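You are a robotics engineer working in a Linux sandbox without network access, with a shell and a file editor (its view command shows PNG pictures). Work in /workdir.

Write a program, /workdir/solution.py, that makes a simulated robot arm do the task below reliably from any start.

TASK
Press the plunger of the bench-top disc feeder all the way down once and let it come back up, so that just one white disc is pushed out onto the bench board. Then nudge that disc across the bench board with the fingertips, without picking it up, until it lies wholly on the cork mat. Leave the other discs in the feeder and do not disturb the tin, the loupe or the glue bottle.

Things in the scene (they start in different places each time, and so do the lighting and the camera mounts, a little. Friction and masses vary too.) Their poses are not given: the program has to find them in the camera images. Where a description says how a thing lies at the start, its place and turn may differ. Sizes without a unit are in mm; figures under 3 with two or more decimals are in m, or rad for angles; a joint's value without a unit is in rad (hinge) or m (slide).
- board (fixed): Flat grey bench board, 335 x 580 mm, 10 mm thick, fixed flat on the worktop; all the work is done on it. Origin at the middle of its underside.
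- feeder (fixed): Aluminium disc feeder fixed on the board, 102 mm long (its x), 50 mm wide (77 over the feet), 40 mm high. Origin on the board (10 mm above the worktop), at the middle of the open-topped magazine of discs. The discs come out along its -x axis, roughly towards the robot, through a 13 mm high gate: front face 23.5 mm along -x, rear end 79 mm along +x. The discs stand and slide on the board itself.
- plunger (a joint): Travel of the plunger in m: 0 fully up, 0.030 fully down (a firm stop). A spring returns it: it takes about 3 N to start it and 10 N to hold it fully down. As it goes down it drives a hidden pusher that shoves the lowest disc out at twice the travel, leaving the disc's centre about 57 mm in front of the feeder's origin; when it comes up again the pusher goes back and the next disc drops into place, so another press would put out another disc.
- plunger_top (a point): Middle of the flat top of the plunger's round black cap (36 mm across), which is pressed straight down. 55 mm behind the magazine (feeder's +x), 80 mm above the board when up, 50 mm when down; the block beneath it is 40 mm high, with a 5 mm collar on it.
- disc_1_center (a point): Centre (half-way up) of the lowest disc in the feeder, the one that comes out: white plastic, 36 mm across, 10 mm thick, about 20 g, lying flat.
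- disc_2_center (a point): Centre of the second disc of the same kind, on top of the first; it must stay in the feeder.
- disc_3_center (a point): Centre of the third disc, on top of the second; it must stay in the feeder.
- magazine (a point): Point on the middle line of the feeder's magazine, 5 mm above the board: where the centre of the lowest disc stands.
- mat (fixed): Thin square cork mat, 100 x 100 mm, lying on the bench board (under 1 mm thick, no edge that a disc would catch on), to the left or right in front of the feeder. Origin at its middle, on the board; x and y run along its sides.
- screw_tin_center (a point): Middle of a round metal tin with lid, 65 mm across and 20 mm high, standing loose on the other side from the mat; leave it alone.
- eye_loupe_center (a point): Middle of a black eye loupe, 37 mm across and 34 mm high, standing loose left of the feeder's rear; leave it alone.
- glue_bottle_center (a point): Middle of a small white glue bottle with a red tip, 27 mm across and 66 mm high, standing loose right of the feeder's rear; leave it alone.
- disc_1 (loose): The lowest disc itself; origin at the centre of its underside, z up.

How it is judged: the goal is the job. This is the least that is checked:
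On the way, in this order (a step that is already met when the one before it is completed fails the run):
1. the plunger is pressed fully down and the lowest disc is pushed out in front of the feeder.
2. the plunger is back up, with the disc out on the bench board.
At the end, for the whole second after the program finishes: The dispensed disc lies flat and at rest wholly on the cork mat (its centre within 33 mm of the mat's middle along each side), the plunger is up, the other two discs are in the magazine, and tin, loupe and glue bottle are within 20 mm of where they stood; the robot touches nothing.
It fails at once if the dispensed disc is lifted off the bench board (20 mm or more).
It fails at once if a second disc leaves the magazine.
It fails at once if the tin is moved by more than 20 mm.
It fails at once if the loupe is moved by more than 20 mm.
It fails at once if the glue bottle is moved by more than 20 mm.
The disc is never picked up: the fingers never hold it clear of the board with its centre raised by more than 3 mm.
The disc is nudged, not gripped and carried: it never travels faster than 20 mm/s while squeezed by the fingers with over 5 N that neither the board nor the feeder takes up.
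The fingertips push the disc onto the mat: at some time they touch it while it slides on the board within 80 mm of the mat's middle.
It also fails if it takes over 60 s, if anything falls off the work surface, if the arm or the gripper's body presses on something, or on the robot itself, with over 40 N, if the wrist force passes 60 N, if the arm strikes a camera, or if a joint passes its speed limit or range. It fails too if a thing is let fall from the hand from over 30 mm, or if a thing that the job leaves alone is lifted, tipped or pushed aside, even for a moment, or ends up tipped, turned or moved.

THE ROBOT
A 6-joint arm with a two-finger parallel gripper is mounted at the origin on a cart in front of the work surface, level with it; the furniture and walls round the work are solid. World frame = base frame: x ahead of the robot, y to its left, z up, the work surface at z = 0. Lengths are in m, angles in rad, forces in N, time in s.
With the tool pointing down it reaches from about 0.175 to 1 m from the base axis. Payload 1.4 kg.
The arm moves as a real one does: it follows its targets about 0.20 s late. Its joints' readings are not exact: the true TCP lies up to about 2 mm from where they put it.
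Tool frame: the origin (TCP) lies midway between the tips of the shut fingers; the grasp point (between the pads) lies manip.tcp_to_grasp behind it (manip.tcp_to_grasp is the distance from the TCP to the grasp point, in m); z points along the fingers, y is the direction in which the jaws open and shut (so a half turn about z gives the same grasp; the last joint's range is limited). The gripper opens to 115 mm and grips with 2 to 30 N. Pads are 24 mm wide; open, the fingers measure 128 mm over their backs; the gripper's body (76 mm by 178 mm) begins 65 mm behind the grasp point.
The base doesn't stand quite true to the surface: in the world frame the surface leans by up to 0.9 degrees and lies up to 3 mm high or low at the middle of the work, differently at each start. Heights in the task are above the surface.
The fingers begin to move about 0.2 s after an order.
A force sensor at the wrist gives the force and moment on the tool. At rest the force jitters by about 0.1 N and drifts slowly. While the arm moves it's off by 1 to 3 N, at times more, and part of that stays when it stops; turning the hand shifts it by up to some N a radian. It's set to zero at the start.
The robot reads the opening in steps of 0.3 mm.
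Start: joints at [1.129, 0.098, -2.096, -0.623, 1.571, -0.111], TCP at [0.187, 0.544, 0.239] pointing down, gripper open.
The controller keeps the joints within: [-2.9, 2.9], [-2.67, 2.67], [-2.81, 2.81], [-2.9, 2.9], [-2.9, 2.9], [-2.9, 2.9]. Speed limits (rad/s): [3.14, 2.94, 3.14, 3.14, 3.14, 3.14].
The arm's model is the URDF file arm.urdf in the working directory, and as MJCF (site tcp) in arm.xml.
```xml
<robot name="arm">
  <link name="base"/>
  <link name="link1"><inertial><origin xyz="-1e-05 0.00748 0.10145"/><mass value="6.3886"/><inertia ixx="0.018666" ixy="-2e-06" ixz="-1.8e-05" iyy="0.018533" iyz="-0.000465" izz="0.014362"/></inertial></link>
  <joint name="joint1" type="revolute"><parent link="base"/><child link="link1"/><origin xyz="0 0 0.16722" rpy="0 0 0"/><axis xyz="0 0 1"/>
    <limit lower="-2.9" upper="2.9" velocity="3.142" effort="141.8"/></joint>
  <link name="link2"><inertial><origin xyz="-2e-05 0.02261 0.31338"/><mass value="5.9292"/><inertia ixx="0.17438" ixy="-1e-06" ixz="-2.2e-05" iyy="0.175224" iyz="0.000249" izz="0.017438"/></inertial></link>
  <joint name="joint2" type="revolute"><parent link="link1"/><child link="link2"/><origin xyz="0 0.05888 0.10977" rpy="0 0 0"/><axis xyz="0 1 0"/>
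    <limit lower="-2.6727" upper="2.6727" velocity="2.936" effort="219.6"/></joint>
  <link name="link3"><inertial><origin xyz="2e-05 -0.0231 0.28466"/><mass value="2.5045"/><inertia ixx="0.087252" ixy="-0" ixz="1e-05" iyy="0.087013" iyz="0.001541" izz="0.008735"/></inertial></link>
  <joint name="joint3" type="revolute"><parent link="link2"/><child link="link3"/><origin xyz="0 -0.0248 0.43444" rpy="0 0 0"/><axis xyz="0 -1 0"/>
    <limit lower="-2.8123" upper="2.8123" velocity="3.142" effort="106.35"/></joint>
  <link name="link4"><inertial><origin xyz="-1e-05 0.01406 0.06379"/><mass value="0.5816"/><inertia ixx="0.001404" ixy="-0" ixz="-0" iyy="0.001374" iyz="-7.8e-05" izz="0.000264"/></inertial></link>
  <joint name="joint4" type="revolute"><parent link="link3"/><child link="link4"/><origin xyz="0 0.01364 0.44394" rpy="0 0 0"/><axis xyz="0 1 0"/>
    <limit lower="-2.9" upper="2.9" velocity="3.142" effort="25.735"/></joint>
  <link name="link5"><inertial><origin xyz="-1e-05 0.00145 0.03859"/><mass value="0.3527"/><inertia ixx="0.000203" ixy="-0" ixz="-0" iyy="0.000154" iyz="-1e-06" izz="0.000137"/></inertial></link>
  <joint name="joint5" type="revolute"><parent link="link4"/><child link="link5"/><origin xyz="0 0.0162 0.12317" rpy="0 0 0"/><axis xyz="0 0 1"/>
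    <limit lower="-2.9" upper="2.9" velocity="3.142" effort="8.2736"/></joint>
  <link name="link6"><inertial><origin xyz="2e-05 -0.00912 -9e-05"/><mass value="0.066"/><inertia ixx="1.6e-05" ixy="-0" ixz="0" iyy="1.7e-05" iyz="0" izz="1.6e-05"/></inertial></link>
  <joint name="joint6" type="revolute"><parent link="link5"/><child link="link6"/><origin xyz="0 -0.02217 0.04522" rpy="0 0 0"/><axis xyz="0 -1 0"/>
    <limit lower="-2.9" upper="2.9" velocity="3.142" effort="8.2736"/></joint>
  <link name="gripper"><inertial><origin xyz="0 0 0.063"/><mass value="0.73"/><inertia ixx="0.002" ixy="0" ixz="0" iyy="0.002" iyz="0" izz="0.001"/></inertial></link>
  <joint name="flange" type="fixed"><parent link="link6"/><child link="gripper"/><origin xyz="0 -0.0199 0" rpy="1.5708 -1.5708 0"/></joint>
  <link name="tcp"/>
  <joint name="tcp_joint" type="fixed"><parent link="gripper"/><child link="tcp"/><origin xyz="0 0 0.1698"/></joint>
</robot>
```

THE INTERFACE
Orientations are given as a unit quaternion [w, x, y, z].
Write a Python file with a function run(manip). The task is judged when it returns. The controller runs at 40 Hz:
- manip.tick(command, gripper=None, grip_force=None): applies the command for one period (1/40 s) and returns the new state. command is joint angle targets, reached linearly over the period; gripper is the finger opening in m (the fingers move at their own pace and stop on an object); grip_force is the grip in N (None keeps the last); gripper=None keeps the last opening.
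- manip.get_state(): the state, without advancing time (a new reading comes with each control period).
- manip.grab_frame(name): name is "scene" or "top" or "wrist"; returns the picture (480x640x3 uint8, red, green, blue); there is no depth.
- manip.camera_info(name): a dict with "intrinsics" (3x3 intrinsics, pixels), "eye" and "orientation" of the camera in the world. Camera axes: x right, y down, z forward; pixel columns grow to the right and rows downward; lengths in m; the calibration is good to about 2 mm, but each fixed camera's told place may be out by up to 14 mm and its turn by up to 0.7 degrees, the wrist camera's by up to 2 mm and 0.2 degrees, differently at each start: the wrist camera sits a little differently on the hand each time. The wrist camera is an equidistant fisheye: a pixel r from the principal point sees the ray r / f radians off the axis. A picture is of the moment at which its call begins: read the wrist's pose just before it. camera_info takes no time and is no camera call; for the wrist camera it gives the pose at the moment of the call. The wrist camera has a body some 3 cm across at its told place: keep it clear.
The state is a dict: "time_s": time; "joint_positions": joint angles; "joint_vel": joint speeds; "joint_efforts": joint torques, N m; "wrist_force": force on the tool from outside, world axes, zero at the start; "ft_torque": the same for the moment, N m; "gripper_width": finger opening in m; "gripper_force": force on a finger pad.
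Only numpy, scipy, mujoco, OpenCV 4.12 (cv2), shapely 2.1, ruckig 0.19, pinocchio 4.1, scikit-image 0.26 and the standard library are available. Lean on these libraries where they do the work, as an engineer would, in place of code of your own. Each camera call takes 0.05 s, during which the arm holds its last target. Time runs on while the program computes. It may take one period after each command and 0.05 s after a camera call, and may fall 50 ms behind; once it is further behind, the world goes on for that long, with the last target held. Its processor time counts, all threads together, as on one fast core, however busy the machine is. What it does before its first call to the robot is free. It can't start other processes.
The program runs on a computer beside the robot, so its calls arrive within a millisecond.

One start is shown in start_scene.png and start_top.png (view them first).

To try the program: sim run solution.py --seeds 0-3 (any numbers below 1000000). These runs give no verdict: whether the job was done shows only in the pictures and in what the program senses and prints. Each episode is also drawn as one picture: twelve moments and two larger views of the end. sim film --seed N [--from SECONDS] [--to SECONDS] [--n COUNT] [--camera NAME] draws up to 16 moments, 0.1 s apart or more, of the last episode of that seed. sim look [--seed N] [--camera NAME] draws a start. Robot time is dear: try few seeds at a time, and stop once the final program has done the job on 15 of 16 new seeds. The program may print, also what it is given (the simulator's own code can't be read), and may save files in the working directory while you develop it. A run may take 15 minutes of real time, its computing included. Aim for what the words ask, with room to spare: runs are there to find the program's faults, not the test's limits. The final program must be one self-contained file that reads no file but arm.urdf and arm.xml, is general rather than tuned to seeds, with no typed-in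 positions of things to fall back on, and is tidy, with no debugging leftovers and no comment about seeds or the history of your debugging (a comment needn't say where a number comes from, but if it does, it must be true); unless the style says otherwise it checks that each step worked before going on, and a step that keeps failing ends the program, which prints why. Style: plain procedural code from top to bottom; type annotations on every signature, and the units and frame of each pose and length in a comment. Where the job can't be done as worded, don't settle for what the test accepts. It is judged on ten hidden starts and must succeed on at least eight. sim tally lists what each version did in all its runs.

View /workdir/start_scene.png

View /workdir/start_top.png

```bash
cd /workdir; ls -la; cat arm.xml; sim --help; sim run --help; sim look --help; sim film --help; nproc
```

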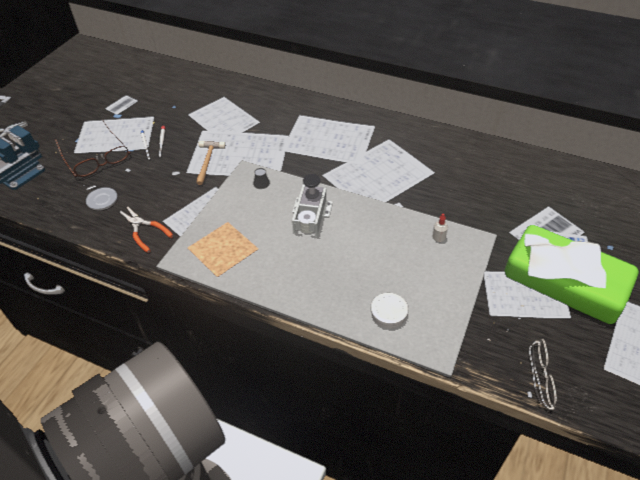

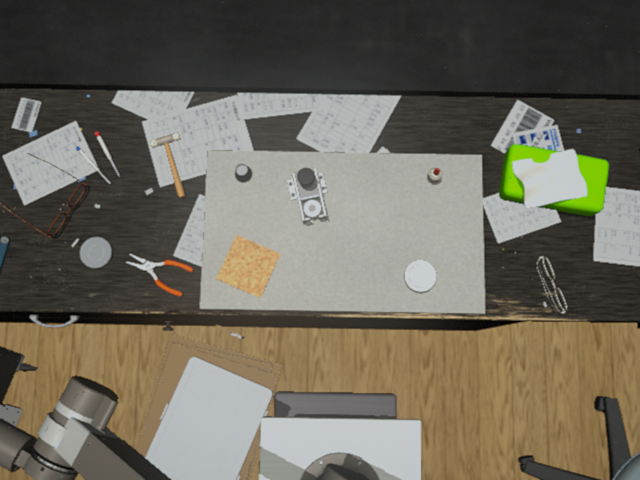

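```text
total 880
drwxr-xr-x  3 agent agent   4096 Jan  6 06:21 .
drwxr-xr-x 23 root  root    4096 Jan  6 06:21 ..
-rw-r--r--  1 agent agent   3050 Jan  1  1970 arm.urdf
-rw-r--r--  1 agent agent   2087 Jan  1  1970 arm.xml
drwxr-xr-x  2 agent agent   4096 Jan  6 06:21 pics
-rw-r--r--  1 agent agent 473709 Jan  1  1970 start_scene.png
-rw-r--r--  1 agent agent 404976 Jan  1  1970 start_top.png
<mujoco model="arm">
  <compiler angle="radian" eulerseq="XYZ"/>
  <worldbody>
    <body name="link1" pos="0 0 0.16722" euler="0 0 0">
      <joint name="joint1" axis="0 0 1" range="-2.9 2.9" armature="4.1"/>
      <inertial pos="-1e-05 0.00748 0.10145" mass="6.3886" fullinertia="0.018666 0.018533 0.014362 -2e-06 -1.8e-05 -0.000465"/>
      <body name="link2" pos="0 0.05888 0.10977" euler="0 0 0">
        <joint name="joint2" axis="0 1 0" range="-2.6727 2.6727" armature="10.9"/>
        <inertial pos="-2e-05 0.02261 0.31338" mass="5.9292" fullinertia="0.17438 0.175224 0.017438 -1e-06 -2.2e-05 0.000249"/>
        <body name="link3" pos="0 -0.0248 0.43444" euler="0 0 0">
          <joint name="joint3" axis="0 -1 0" range="-2.8123 2.8123" armature="3.72"/>
          <inertial pos="2e-05 -0.0231 0.28466" mass="2.5045" fullinertia="0.087252 0.087013 0.008735 -0 1e-05 0.001541"/>
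          <body name="link4" pos="0 0.01364 0.44394" euler="0 0 0">
            <joint name="joint4" axis="0 1 0" range="-2.9 2.9" armature="0.237"/>
            <inertial pos="-1e-05 0.01406 0.06379" mass="0.5816" fullinertia="0.001404 0.001374 0.000264 -0 -0 -7.8e-05"/>
            <body name="link5" pos="0 0.0162 0.12317" euler="0 0 0">
              <joint name="joint5" axis="0 0 1" range="-2.9 2.9" armature="0.0234"/>
              <inertial pos="-1e-05 0.00145 0.03859" mass="0.3527" fullinertia="0.000203 0.000154 0.000137 -0 -0 -1e-06"/>
              <body name="link6" pos="0 -0.02217 0.04522" euler="0 0 0">
                <joint name="joint6" axis="0 -1 0" range="-2.9 2.9" armature="0.0195"/>
                <inertial pos="2e-05 -0.00912 -9e-05" mass="0.066" fullinertia="1.6e-05 1.7e-05 1.6e-05 -0 0 0"/>
                <body name="gripper" pos="0 -0.0199 0" euler="1.5708 -1.5708 0">
                  <inertial pos="0 0 0.063" mass="0.73" diaginertia="0.002 0.002 0.001"/>
                  <site name="tcp" pos="0 0 0.1698"/>
                </body>
              </body>
            </body>
          </body>
        </body>
      </body>
    </body>
  </worldbody>
</mujoco>usage: sim [-h] {run,look,film,tally} ...

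positional arguments:
  {run,look,film,tally}

options:
  -h, --help            show this help message and exit
usage: sim run [-h] [--seeds SEEDS] [--film] program

positional arguments:
  program

options:
  -h, --help     show this help message and exit
  --seeds SEEDS
  --film
usage: sim look [-h] [--seed SEED] [--camera CAMERA]

options:
  -h, --help       show this help message and exit
  --seed SEED
  --camera CAMERA
usage: sim film [-h] [--seed SEED] [--from START] [--to STOP] [--n N]
                [--camera CAMERA]

options:
  -h, --help       show this help message and exit
  --seed SEED
  --from START
  --to STOP
  --n N
  --camera CAMERA
4
```

```bash
cd /workdir; for s in 1 2 3 4 5 6; do sim look --seed $s --camera top; done; sim look --seed 1 --camera wrist; ls pics; sim tally
```

```text
picture: /workdir/pics/look_1.png
picture: /workdir/pics/look_2.png
picture: /workdir/pics/look_3.png
picture: /workdir/pics/look_4.png
picture: /workdir/pics/look_5.png
picture: /workdir/pics/look_6.png
picture: /workdir/pics/look_7.png
look_1.png
look_2.png
look_3.png
look_4.png
look_5.png
look_6.png
look_7.png
no runs yet
```

```bash
cd /workdir; python -c "
import cv2,numpy as np
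I=[cv2.imread(f'pics/look_{i}.png') for i in range(1,7)]
print(I[0].shape)
cv2.imwrite('m.png',np.vstack([np.hstack(I[:3]),np.hstack(I[3:])]))"
```

View /workdir/m.png

View /workdir/pics/look_7.png

```text
(480, 640, 3)
```

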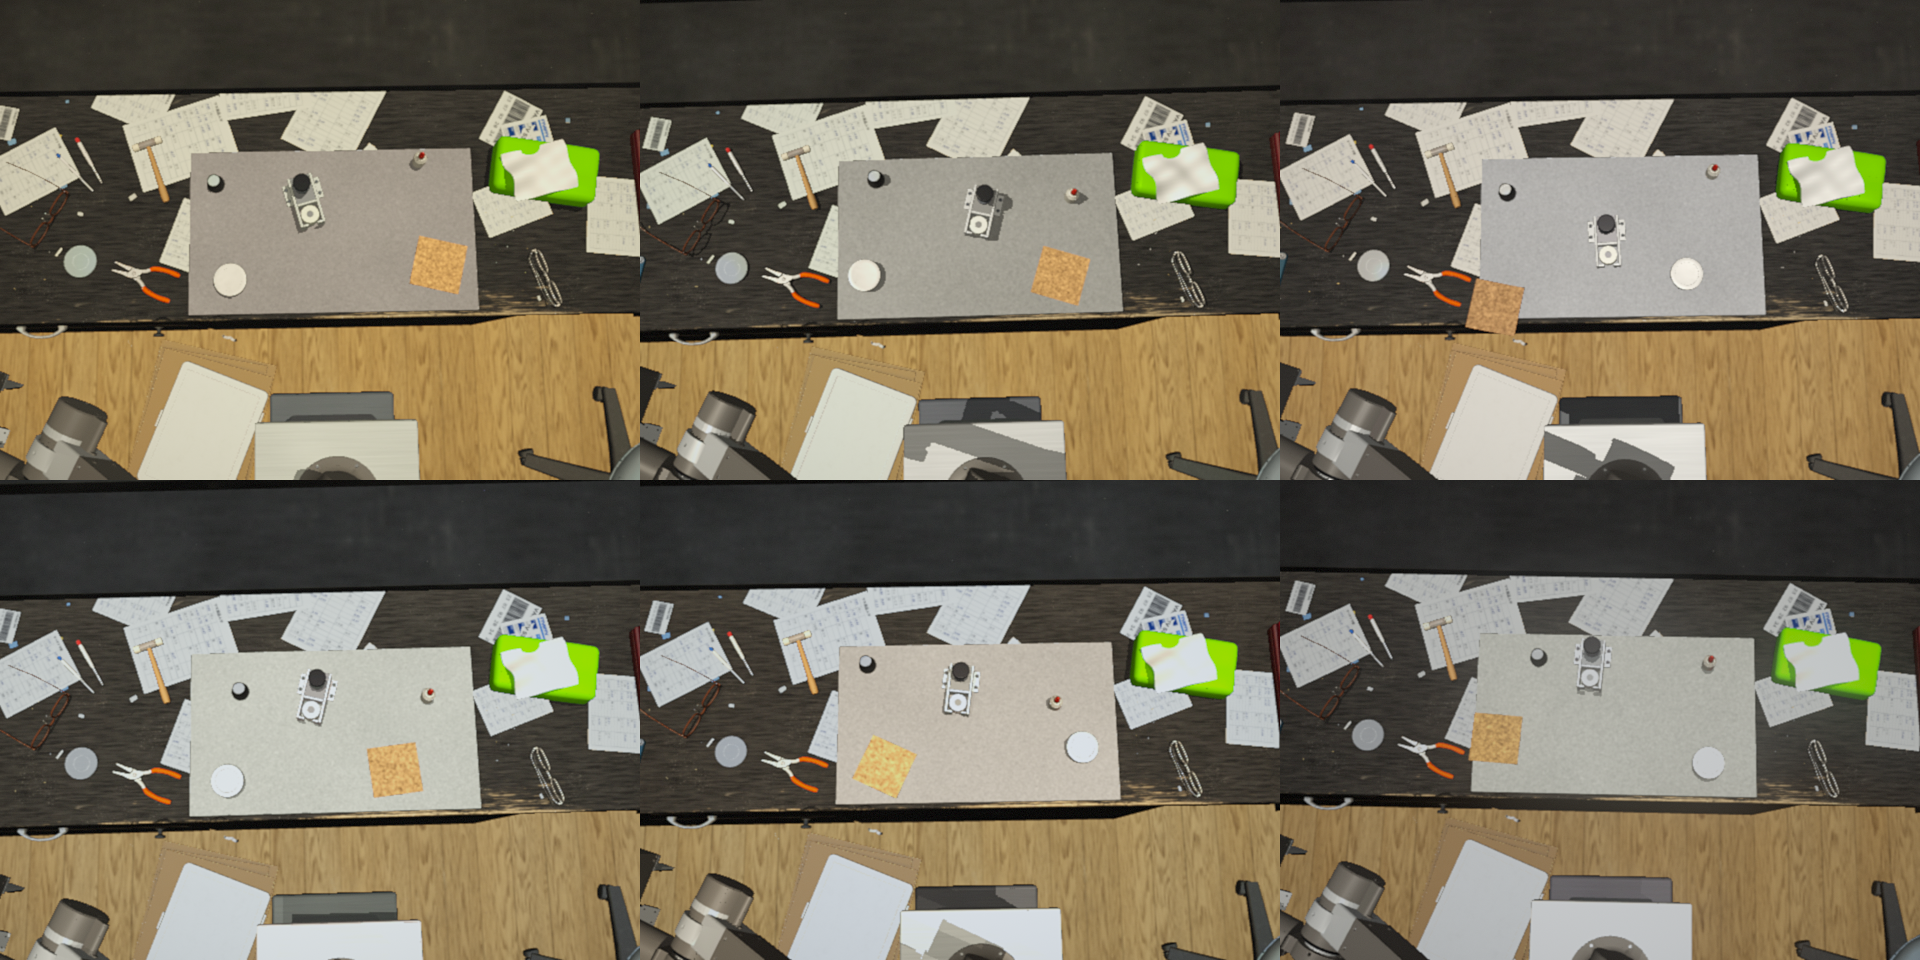

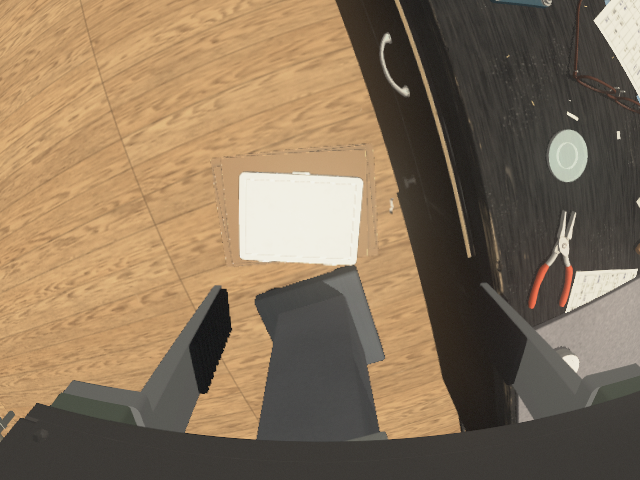

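```bash
cd /workdir; mkdir -p dev; cat > dev/p0.py <<'E'
import numpy as np, mujoco
def run(manip):
    np.set_printoptions(precision=4,suppress=True)
    print([a for a in dir(manip) if not a.startswith('_')], manip.tcp_to_grasp)
    s=manip.get_state(); print(s)
    for n in ['scene','top','wrist']: print(n,manip.camera_info(n))
    m=mujoco.MjModel.from_xml_path('arm.xml'); d=mujoco.MjData(m); d.qpos[:]=s['joint_positions']; mujoco.mj_kinematics(m,d)
    R=d.site_xmat[0].reshape(3,3);p=d.site_xpos[0];print(p,R)
    c=manip.camera_info('wrist'); M=np.zeros(9); mujoco.mju_quat2Mat(M,np.array(c['orientation'],float))
    print(R.T@(np.array(c['eye'])-p)); print(R.T@M.reshape(3,3))
E
sim run dev/p0.py --seeds 0; for s in 7 8 9 10 11 12 13 14 15 16 17 18; do sim look --seed $s --camera top; done >/dev/null; ls pics;  python -c "
import cv2,numpy as np
I=[cv2.imread(f'pics/look_{i}.png')[90:370,130:540] for i in range(8,20)]
cv2.imwrite('m.png',np.vstack([np.hstack(I[i:i+4]) for i in (0,4,8)]))"
```

View /workdir/m.png

```text
seed 0: ran (1.3 s)
  peaks (forces smoothed over 0.04 s; joint_speed as a share of its limit): {'wrist_N': 0.02, 'joint_speed': 0.0}
  printed:
    ['IKError', 'camera_info', 'get_state', 'grab_frame', 'tcp_to_grasp', 'tick'] 0.0115
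    {'time_s': 0.0, 'joint_positions': array([ 1.1286,  0.0979, -2.0957, -0.6224,  1.5708, -0.1114]), 'joint_vel': array([ 0.0003, -0.0003, -0.0006,  0.0004, -0.0005, -0.0002]), 'joint_efforts': array([  0.001 , -21.1923,  15.2008,  -2.3045,  -0.0105,   0.0124]), 'wrist_force': array([0., 0., 0.]), 'ft_torque': array([-0.    , -0.0005,  0.0003]), 'gripper_force': 0.0, 'gripper_width': 0.115236}
    scene {'intrinsics': array([[575.2823,   0.    , 322.0056],
           [  0.    , 575.2823, 234.406 ],
           [  0.    ,   0.    ,   1.    ]]), 'eye': array([-0.1401, -0.3253,  0.8416]), 'orientation': array([-0.3189,  0.7811, -0.5049,  0.1822])}
    top {'intrinsics': array([[681.2578,   0.    , 327.376 ],
           [  0.    , 681.2578, 243.4889],
           [  0.    ,   0.    ,   1.    ]]), 'eye': array([0.2857, 0.0254, 1.3799]), 'orientation': array([ 0.0661, -0.7029,  0.7055, -0.0616])}
    wrist {'intrinsics': array([[371.6483,   0.    , 320.6993],
           [  0.    , 371.6483, 235.018 ],
           [  0.    ,   0.    ,   1.    ]]), 'eye': array([0.198 , 0.6276, 0.3871]), 'orientation': array([ 0.1503,  0.9749, -0.1626, -0.0248])}
    [0.1867 0.5438 0.2384] [[ 0.3248  0.9458 -0.0002]
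     [ 0.9458 -0.3248 -0.0004]
     [-0.0004 -0.0001 -1.    ]]
    [ 0.0829 -0.0166 -0.1487]
    [[ 0.0003 -0.9537 -0.3008]
     [ 1.      0.0001  0.0006]
     [-0.0006 -0.3008  0.9537]]
1 run
look_1.png
look_10.png
look_11.png
look_12.png
look_13.png
look_14.png
look_15.png
look_16.png
look_17.png
look_18.png
look_19.png
look_2.png
look_3.png
look_4.png
look_5.png
look_6.png
look_7.png
look_8.png
look_9.png
```

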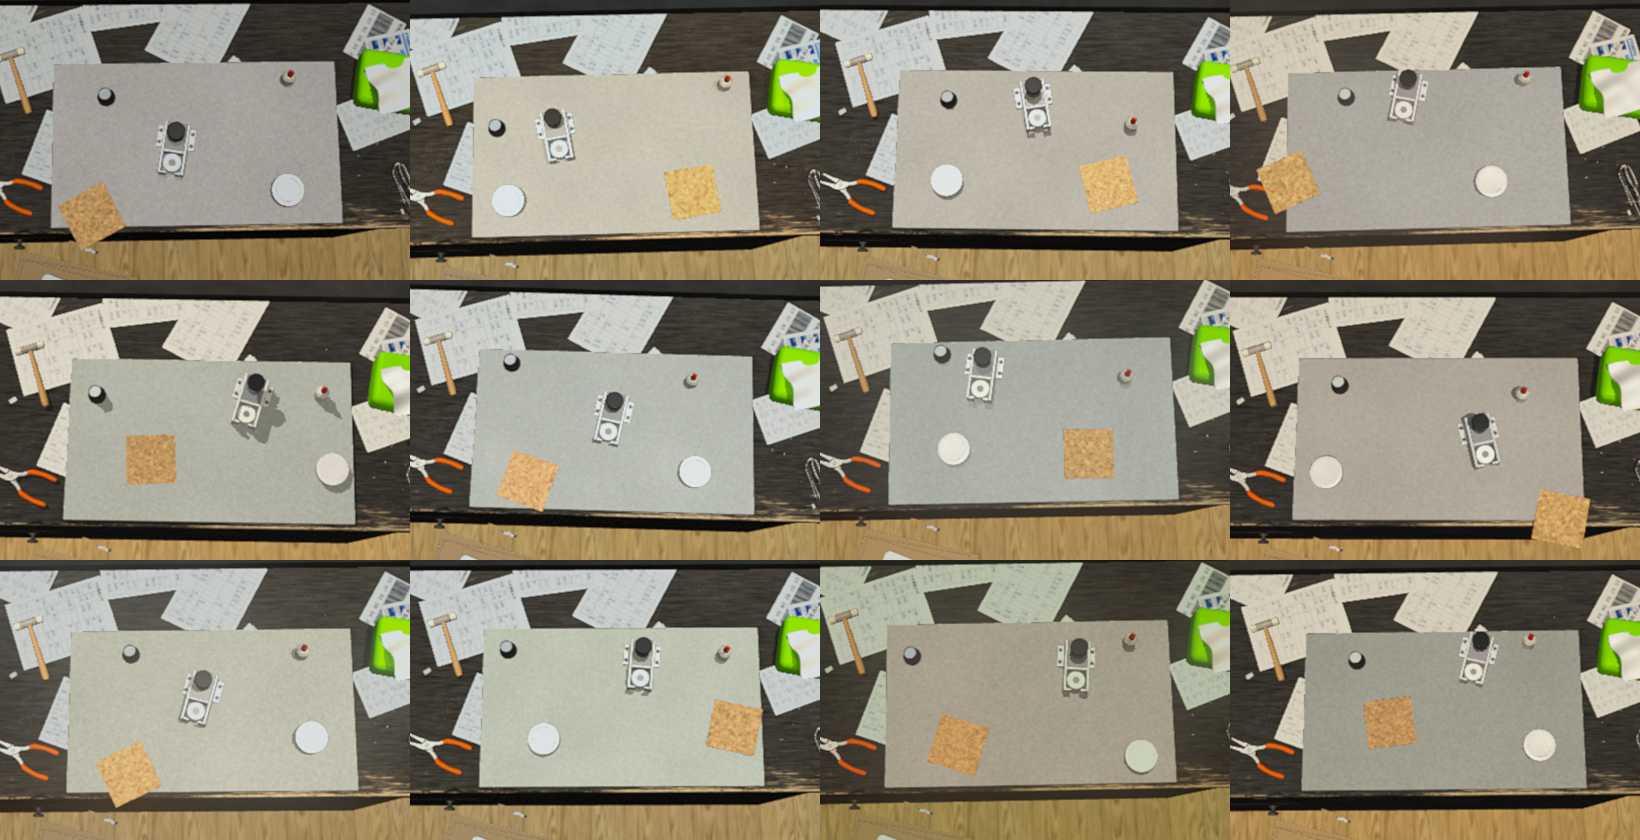

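```bash
cd /workdir; cat > dev/p1.py <<'E'
import numpy as np, mujoco, pickle, time
from scipy.spatial.transform import Rotation as Rot
m=mujoco.MjModel.from_xml_path('arm.xml'); d=mujoco.MjData(m)
def fk(q):
    d.qpos[:]=q; mujoco.mj_kinematics(m,d); return d.site_xpos[0].copy(), d.site_xmat[0].reshape(3,3).copy()
def down(y): return Rot.from_euler('z',y).as_matrix()@np.diag([1.,-1,-1])
def ik(p,R,q):
    q=q.copy(); J=np.zeros((6,6))
    for _ in range(20):
        pp,RR=fk(q); e=np.r_[p-pp,Rot.from_matrix(R@RR.T).as_rotvec()]
        if np.abs(e).max()<1e-6: break
        mujoco.mj_comPos(m,d); mujoco.mj_jacSite(m,d,J[:3],J[3:],0); q+=np.linalg.solve(J,e)
    return q
def run(manip):
    np.set_printoptions(precision=4,suppress=True)
    out=[]
    def snap(n):
        c=manip.camera_info(n); out.append((n,c,manip.grab_frame(n),manip.get_state()))
    snap('top'); snap('scene')
    q=manip.get_state()['joint_positions'].copy(); p,R=fk(q); cur=np.r_[p,np.arctan2(R[1,0],R[0,0])]
    for tgt,T,g in [([.53,0,.24,0],2.2,.115),([.56,0.0,.13,0],1.0,.022)]:
        tgt=np.array(tgt); n=int(T*40)
        for i in range(1,n+1):
            s=i/n; s=s**3*(10-15*s+6*s*s); x=cur+(tgt-cur)*s; q=ik(x[:3],down(x[3]),q); manip.tick(q,g)
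        cur=tgt
        for i in range(24):
            st=manip.tick(q)
            if i%4==3: print(i,(fk(st['joint_positions'])[0]-tgt[:3])*1e3,st['wrist_force'],st['gripper_width'])
        snap('wrist')
    pickle.dump(out,open('dev/d_%d.pkl'%int(out[0][2].sum()%100000),'wb')); print(int(out[0][2].sum()%100000))
E
sim run dev/p1.py --seeds 2,3,14,17; ls dev pics
```

```text
seed 2: ran (5.9 s)
  peaks (forces smoothed over 0.04 s; joint_speed as a share of its limit): {'wrist_N': 0.6, 'joint_speed': 0.38}
  printed:
    3 [-2.1836  2.8711  0.1973] [-1.1259 -0.8023  0.1635] 0.114945
    7 [-1.2341  1.6064  0.184 ] [-1.1872 -0.7668 -0.397 ] 0.114945
    11 [-0.7334  1.0679  0.274 ] [-1.131  -0.6634 -0.1827] 0.114945
    15 [-0.4171  0.7357  0.2526] [-1.2394 -0.8318  0.0794] 0.114945
    19 [-0.2375  0.4752  0.1578] [-1.0857 -0.6378 -0.0436] 0.114945
    23 [-0.1526  0.2884  0.0545] [-1.1984 -0.6173 -0.1587] 0.114945
    3 [-2.1825 -0.551   1.2273] [-0.4226 -1.1564 -0.5388] 0.022116000000000004
    7 [-0.5606 -0.3793  1.2517] [-1.3415 -0.8661  0.1194] 0.022116000000000004
    11 [ 0.1989 -0.2003  1.8169] [-1.1661 -0.6652  0.2546] 0.022116000000000004
    15 [ 0.32   -0.084   1.6055] [-1.1075 -0.6835  0.1742] 0.022116000000000004
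    19 [ 0.224  -0.0366  1.0032] [-0.8716 -0.4269  0.3431] 0.022116000000000004
    23 [ 0.1366 -0.0188  0.5236] [-0.9413 -0.5215  0.3413] 0.022116000000000004
    75114
seed 3: ran (5.9 s)
  peaks (forces smoothed over 0.04 s; joint_speed as a share of its limit): {'wrist_N': 0.59, 'joint_speed': 0.38}
  printed:
    3 [-2.2103  2.8614  0.1585] [ 0.153  -1.6086  0.0992] 0.114945
    7 [-1.2444  1.5987  0.1591] [ 0.1652 -1.3845 -0.576 ] 0.114945
    11 [-0.7514  1.075   0.2339] [ 0.1428 -1.0433 -0.5123] 0.114945
    15 [-0.4256  0.7328  0.2564] [-0.1241 -1.0652 -0.63  ] 0.114945
    19 [-0.2347  0.4742  0.177 ] [ 0.0553 -1.3384 -0.5074] 0.114945
    23 [-0.1489  0.2909  0.0686] [ 0.1445 -1.2539 -0.3172] 0.114945
    3 [-2.1901 -0.5481  1.2152] [-0.0717 -1.3289 -0.4711] 0.022116000000000004
    7 [-0.5624 -0.355   1.2463] [ 0.1756 -1.3123 -0.4206] 0.022116000000000004
    11 [ 0.2129 -0.2053  1.8364] [ 0.0817 -1.1031 -0.1197] 0.022116000000000004
    15 [ 0.3306 -0.0857  1.6118] [-0.1513 -1.2843 -0.3145] 0.022116000000000004
    19 [ 0.2392 -0.0254  1.0284] [-0.213  -1.2383 -0.001 ] 0.022116000000000004
    23 [ 0.1375 -0.0203  0.5281] [-0.1282 -1.1923 -0.0561] 0.022116000000000004
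    26826
seed 14: ran (5.9 s)
  peaks (forces smoothed over 0.04 s; joint_speed as a share of its limit): {'wrist_N': 0.6, 'joint_speed': 0.38}
  printed:
    3 [-2.2     2.8704  0.163 ] [-0.4293  0.8547 -0.3491] 0.114945
    7 [-1.2387  1.6108  0.1652] [-0.2749  0.5724 -0.1901] 0.114945
    11 [-0.7497  1.0699  0.2425] [-0.1812  0.4365 -0.006 ] 0.114945
    15 [-0.418   0.7301  0.2689] [-0.2098  0.379  -0.1905] 0.114945
    19 [-0.2274  0.4705  0.1641] [-0.3698  0.2243 -0.124 ] 0.114945
    23 [-0.147   0.2851  0.0625] [-0.3513  0.5551 -0.2965] 0.114945
    3 [-2.1968 -0.5588  1.1996] [-0.007   0.3479 -0.3362] 0.022116000000000004
    7 [-0.552  -0.3809  1.261 ] [-0.3254  0.5496 -0.0991] 0.022116000000000004
    11 [ 0.2346 -0.2024  1.853 ] [-0.2135  0.6063  0.2326] 0.022116000000000004
    15 [ 0.318  -0.0985  1.6085] [-0.0413  0.6225 -0.0598] 0.022116000000000004
    19 [ 0.2231 -0.0446  1.0135] [-0.0826  0.6016  0.0361] 0.022116000000000004
    23 [ 0.1246 -0.0022  0.5187] [-0.1241  0.5573  0.0703] 0.022116000000000004
    82131
seed 17: ran (5.9 s)
  peaks (forces smoothed over 0.04 s; joint_speed as a share of its limit): {'wrist_N': 0.59, 'joint_speed': 0.38}
  printed:
    3 [-2.1928  2.8643  0.173 ] [ 1.9209 -0.3693  0.3653] 0.114945
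    7 [-1.2286  1.5983  0.18  ] [ 1.7112 -0.4388  0.1084] 0.114945
    11 [-0.7385  1.0558  0.2568] [ 1.7648 -0.4532  0.1502] 0.114945
    15 [-0.4096  0.7244  0.2707] [ 1.5763 -0.343   0.3389] 0.114945
    19 [-0.2459  0.4785  0.1528] [ 1.6711 -0.3139  0.2125] 0.114945
    23 [-0.145   0.2761  0.065 ] [ 1.5963 -0.2354  0.2302] 0.114945
    3 [-2.1825 -0.5619  1.2183] [ 1.8081 -0.8064 -0.7934] 0.022116000000000004
    7 [-0.5543 -0.3773  1.2575] [ 1.6304 -0.7254 -0.1994] 0.022116000000000004
    11 [ 0.2219 -0.1996  1.842 ] [ 1.6405 -0.6355  0.4658] 0.022116000000000004
    15 [ 0.3117 -0.0872  1.5952] [ 1.6991 -0.629   0.2887] 0.022116000000000004
    19 [ 0.2416 -0.0353  1.0153] [ 1.5057 -0.7431  0.3341] 0.022116000000000004
    23 [ 0.1412 -0.0089  0.5363] [ 1.5778 -0.8319  0.2342] 0.022116000000000004
    95226
seed 2 drawn, picture: /workdir/pics/film_5_2.png
seed 3 drawn, picture: /workdir/pics/film_5_3.png
seed 14 drawn, picture: /workdir/pics/film_5_14.png
seed 17 drawn, picture: /workdir/pics/film_5_17.png
4 run
dev:
d_26826.pkl
d_75114.pkl
d_82131.pkl
d_95226.pkl
p0.py
p1.py

pics:
film_5_14.png
film_5_17.png
film_5_2.png
film_5_3.png
look_1.png
look_10.png
look_11.png
look_12.png
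look_13.png
look_14.png
look_15.png
look_16.png
look_17.png
look_18.png
look_19.png
look_2.png
look_3.png
look_4.png
look_5.png
look_6.png
look_7.png
look_8.png
look_9.png
```

```bash
cd /workdir; python -c "
import cv2,numpy as np,pickle
D=[pickle.load(open(f'dev/d_{k}.pkl','rb')) for k in (75114,26826,82131,95226)]
cv2.imwrite('m.png',np.vstack([np.hstack([d[i][2] for i in (1,2,3)]) for d in D])[...,::-1])"
```

View /workdir/m.png

View /workdir/pics/film_5_2.png

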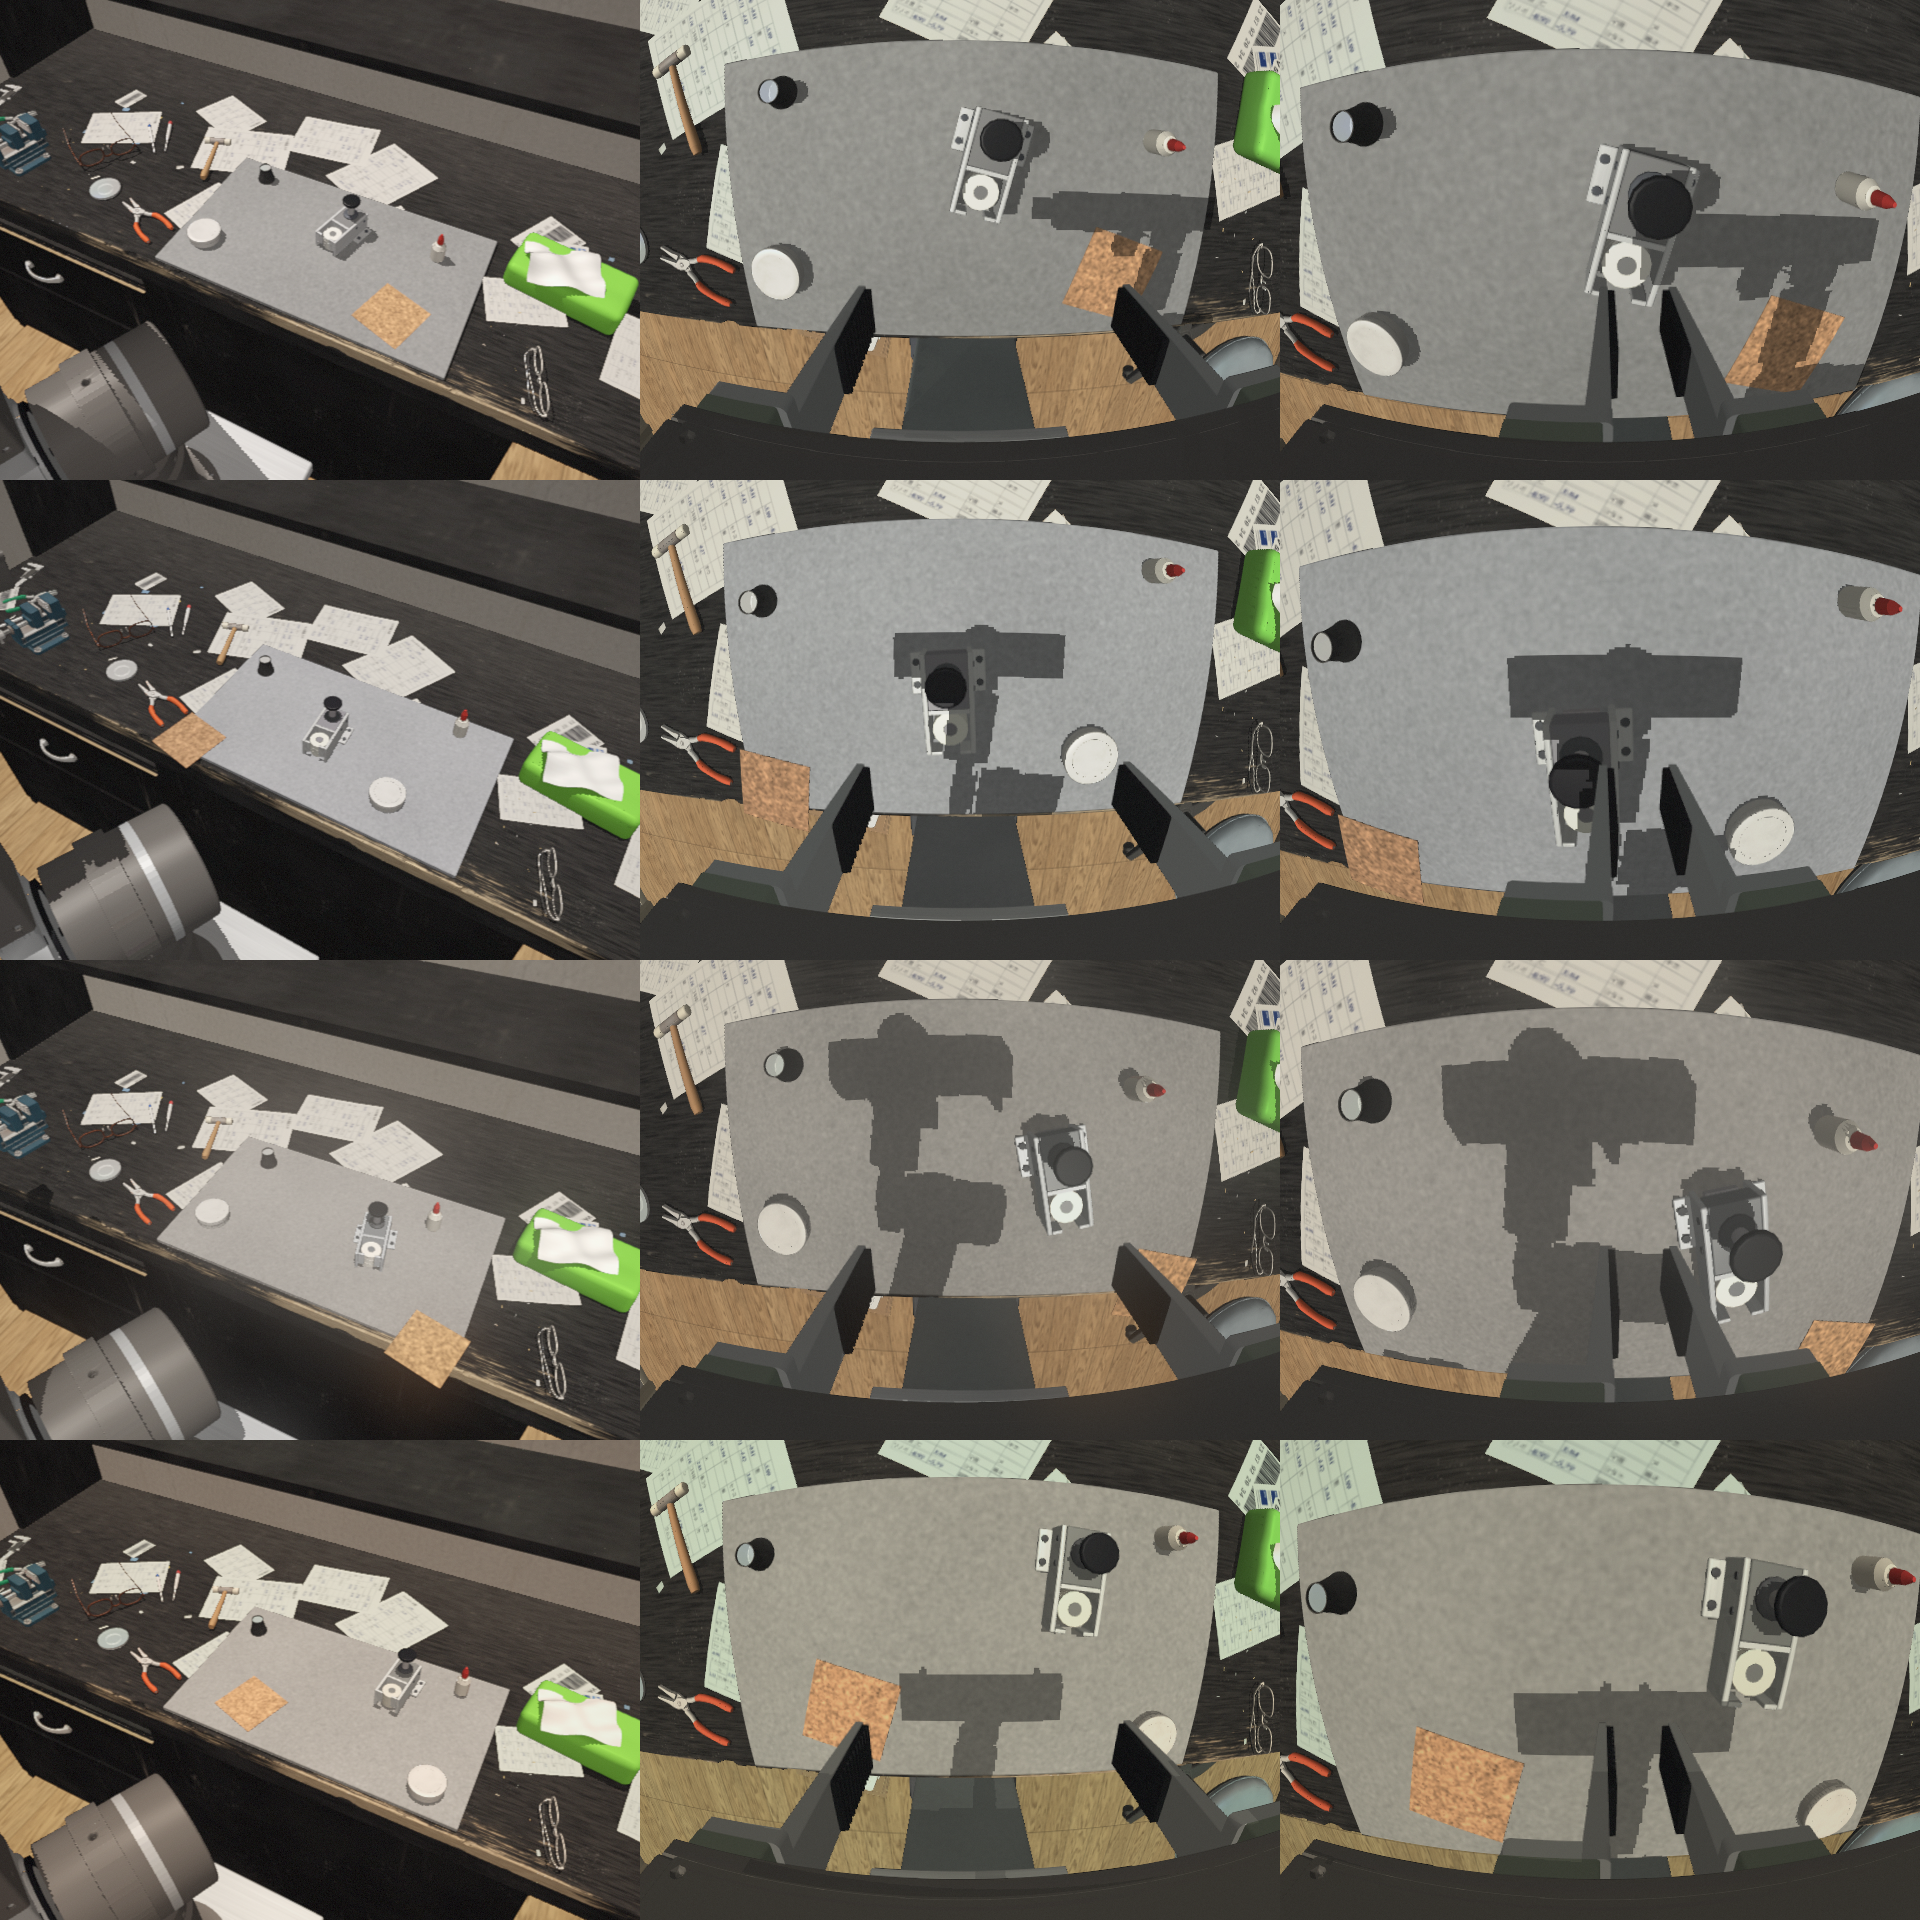

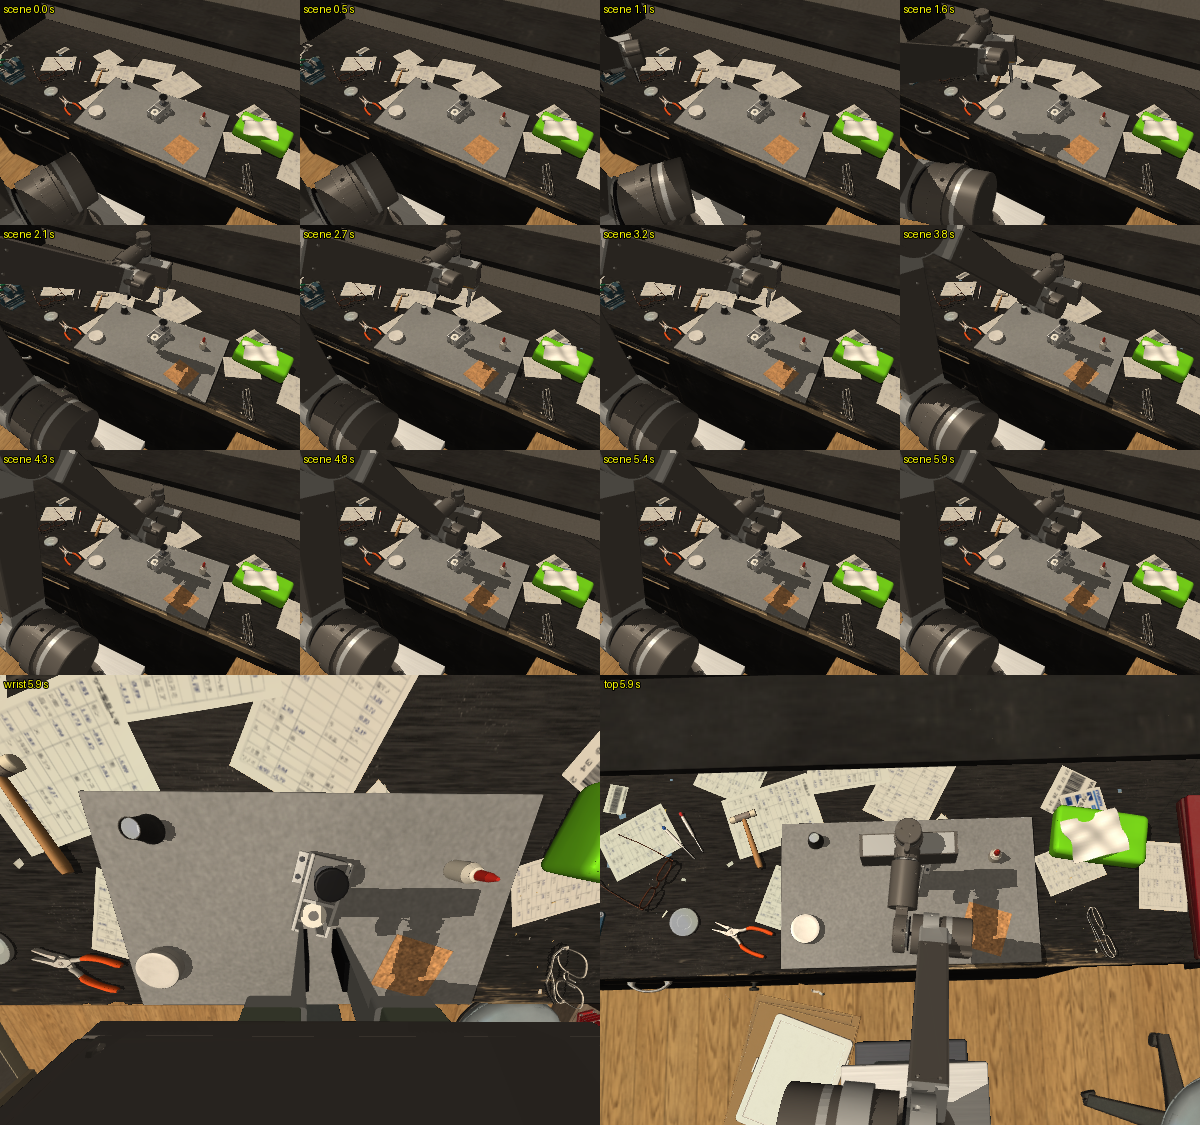

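```bash
cd /workdir; cat > dev/f.py <<'E'
import cv2,numpy as np,pickle,sys
sys.path.insert(0,'dev')
from p1 import *
D=pickle.load(open('dev/d_75114.pkl','rb'))
def proj(c,P):
    R=Rot.from_quat(np.roll(c['orientation'],-1)).as_matrix(); v=(P-c['eye'])@R; r=np.hypot(v[...,0],v[...,1]); K=c['intrinsics']
    s=np.arctan2(r,v[...,2])/r; return (K[0,0]*v[...,0]*s+K[0,2]).astype('f4'),(K[1,1]*v[...,1]*s+K[1,2]).astype('f4')
o=[]
for i,y in ((2,.0575),(2,-.0575),(3,.011)):
    n,c,im,st=D[i]; p,R=fk(st['joint_positions'])
    X,Z=np.meshgrid(np.arange(-40,40,.2)/1e3,np.arange(-90,15,.2)/1e3)
    P=np.stack([X,np.full_like(X,y),Z],-1)@R.T+p
    g=cv2.remap(((im/255.)**.55*255).astype('u1'),*proj(c,P),cv2.INTER_CUBIC)
    for k in range(0,400,50): cv2.line(g,(k,0),(k,525),(255,0,0) if k==200 else (0,120,0),1)
    for k in range(0,525,50): cv2.line(g,(0,k),(400,k),(255,0,0) if k==450 else (0,120,0),1)
    o.append(g)
z=cv2.resize(((D[3][2][260:460,200:500]/255.)**.55*255).astype('u1'),None,fx=4,fy=4,interpolation=cv2.INTER_CUBIC)
cv2.imwrite('m.png',np.vstack([np.hstack(o),z])[...,::-1])
E
python dev/f.py
```

View /workdir/m.png

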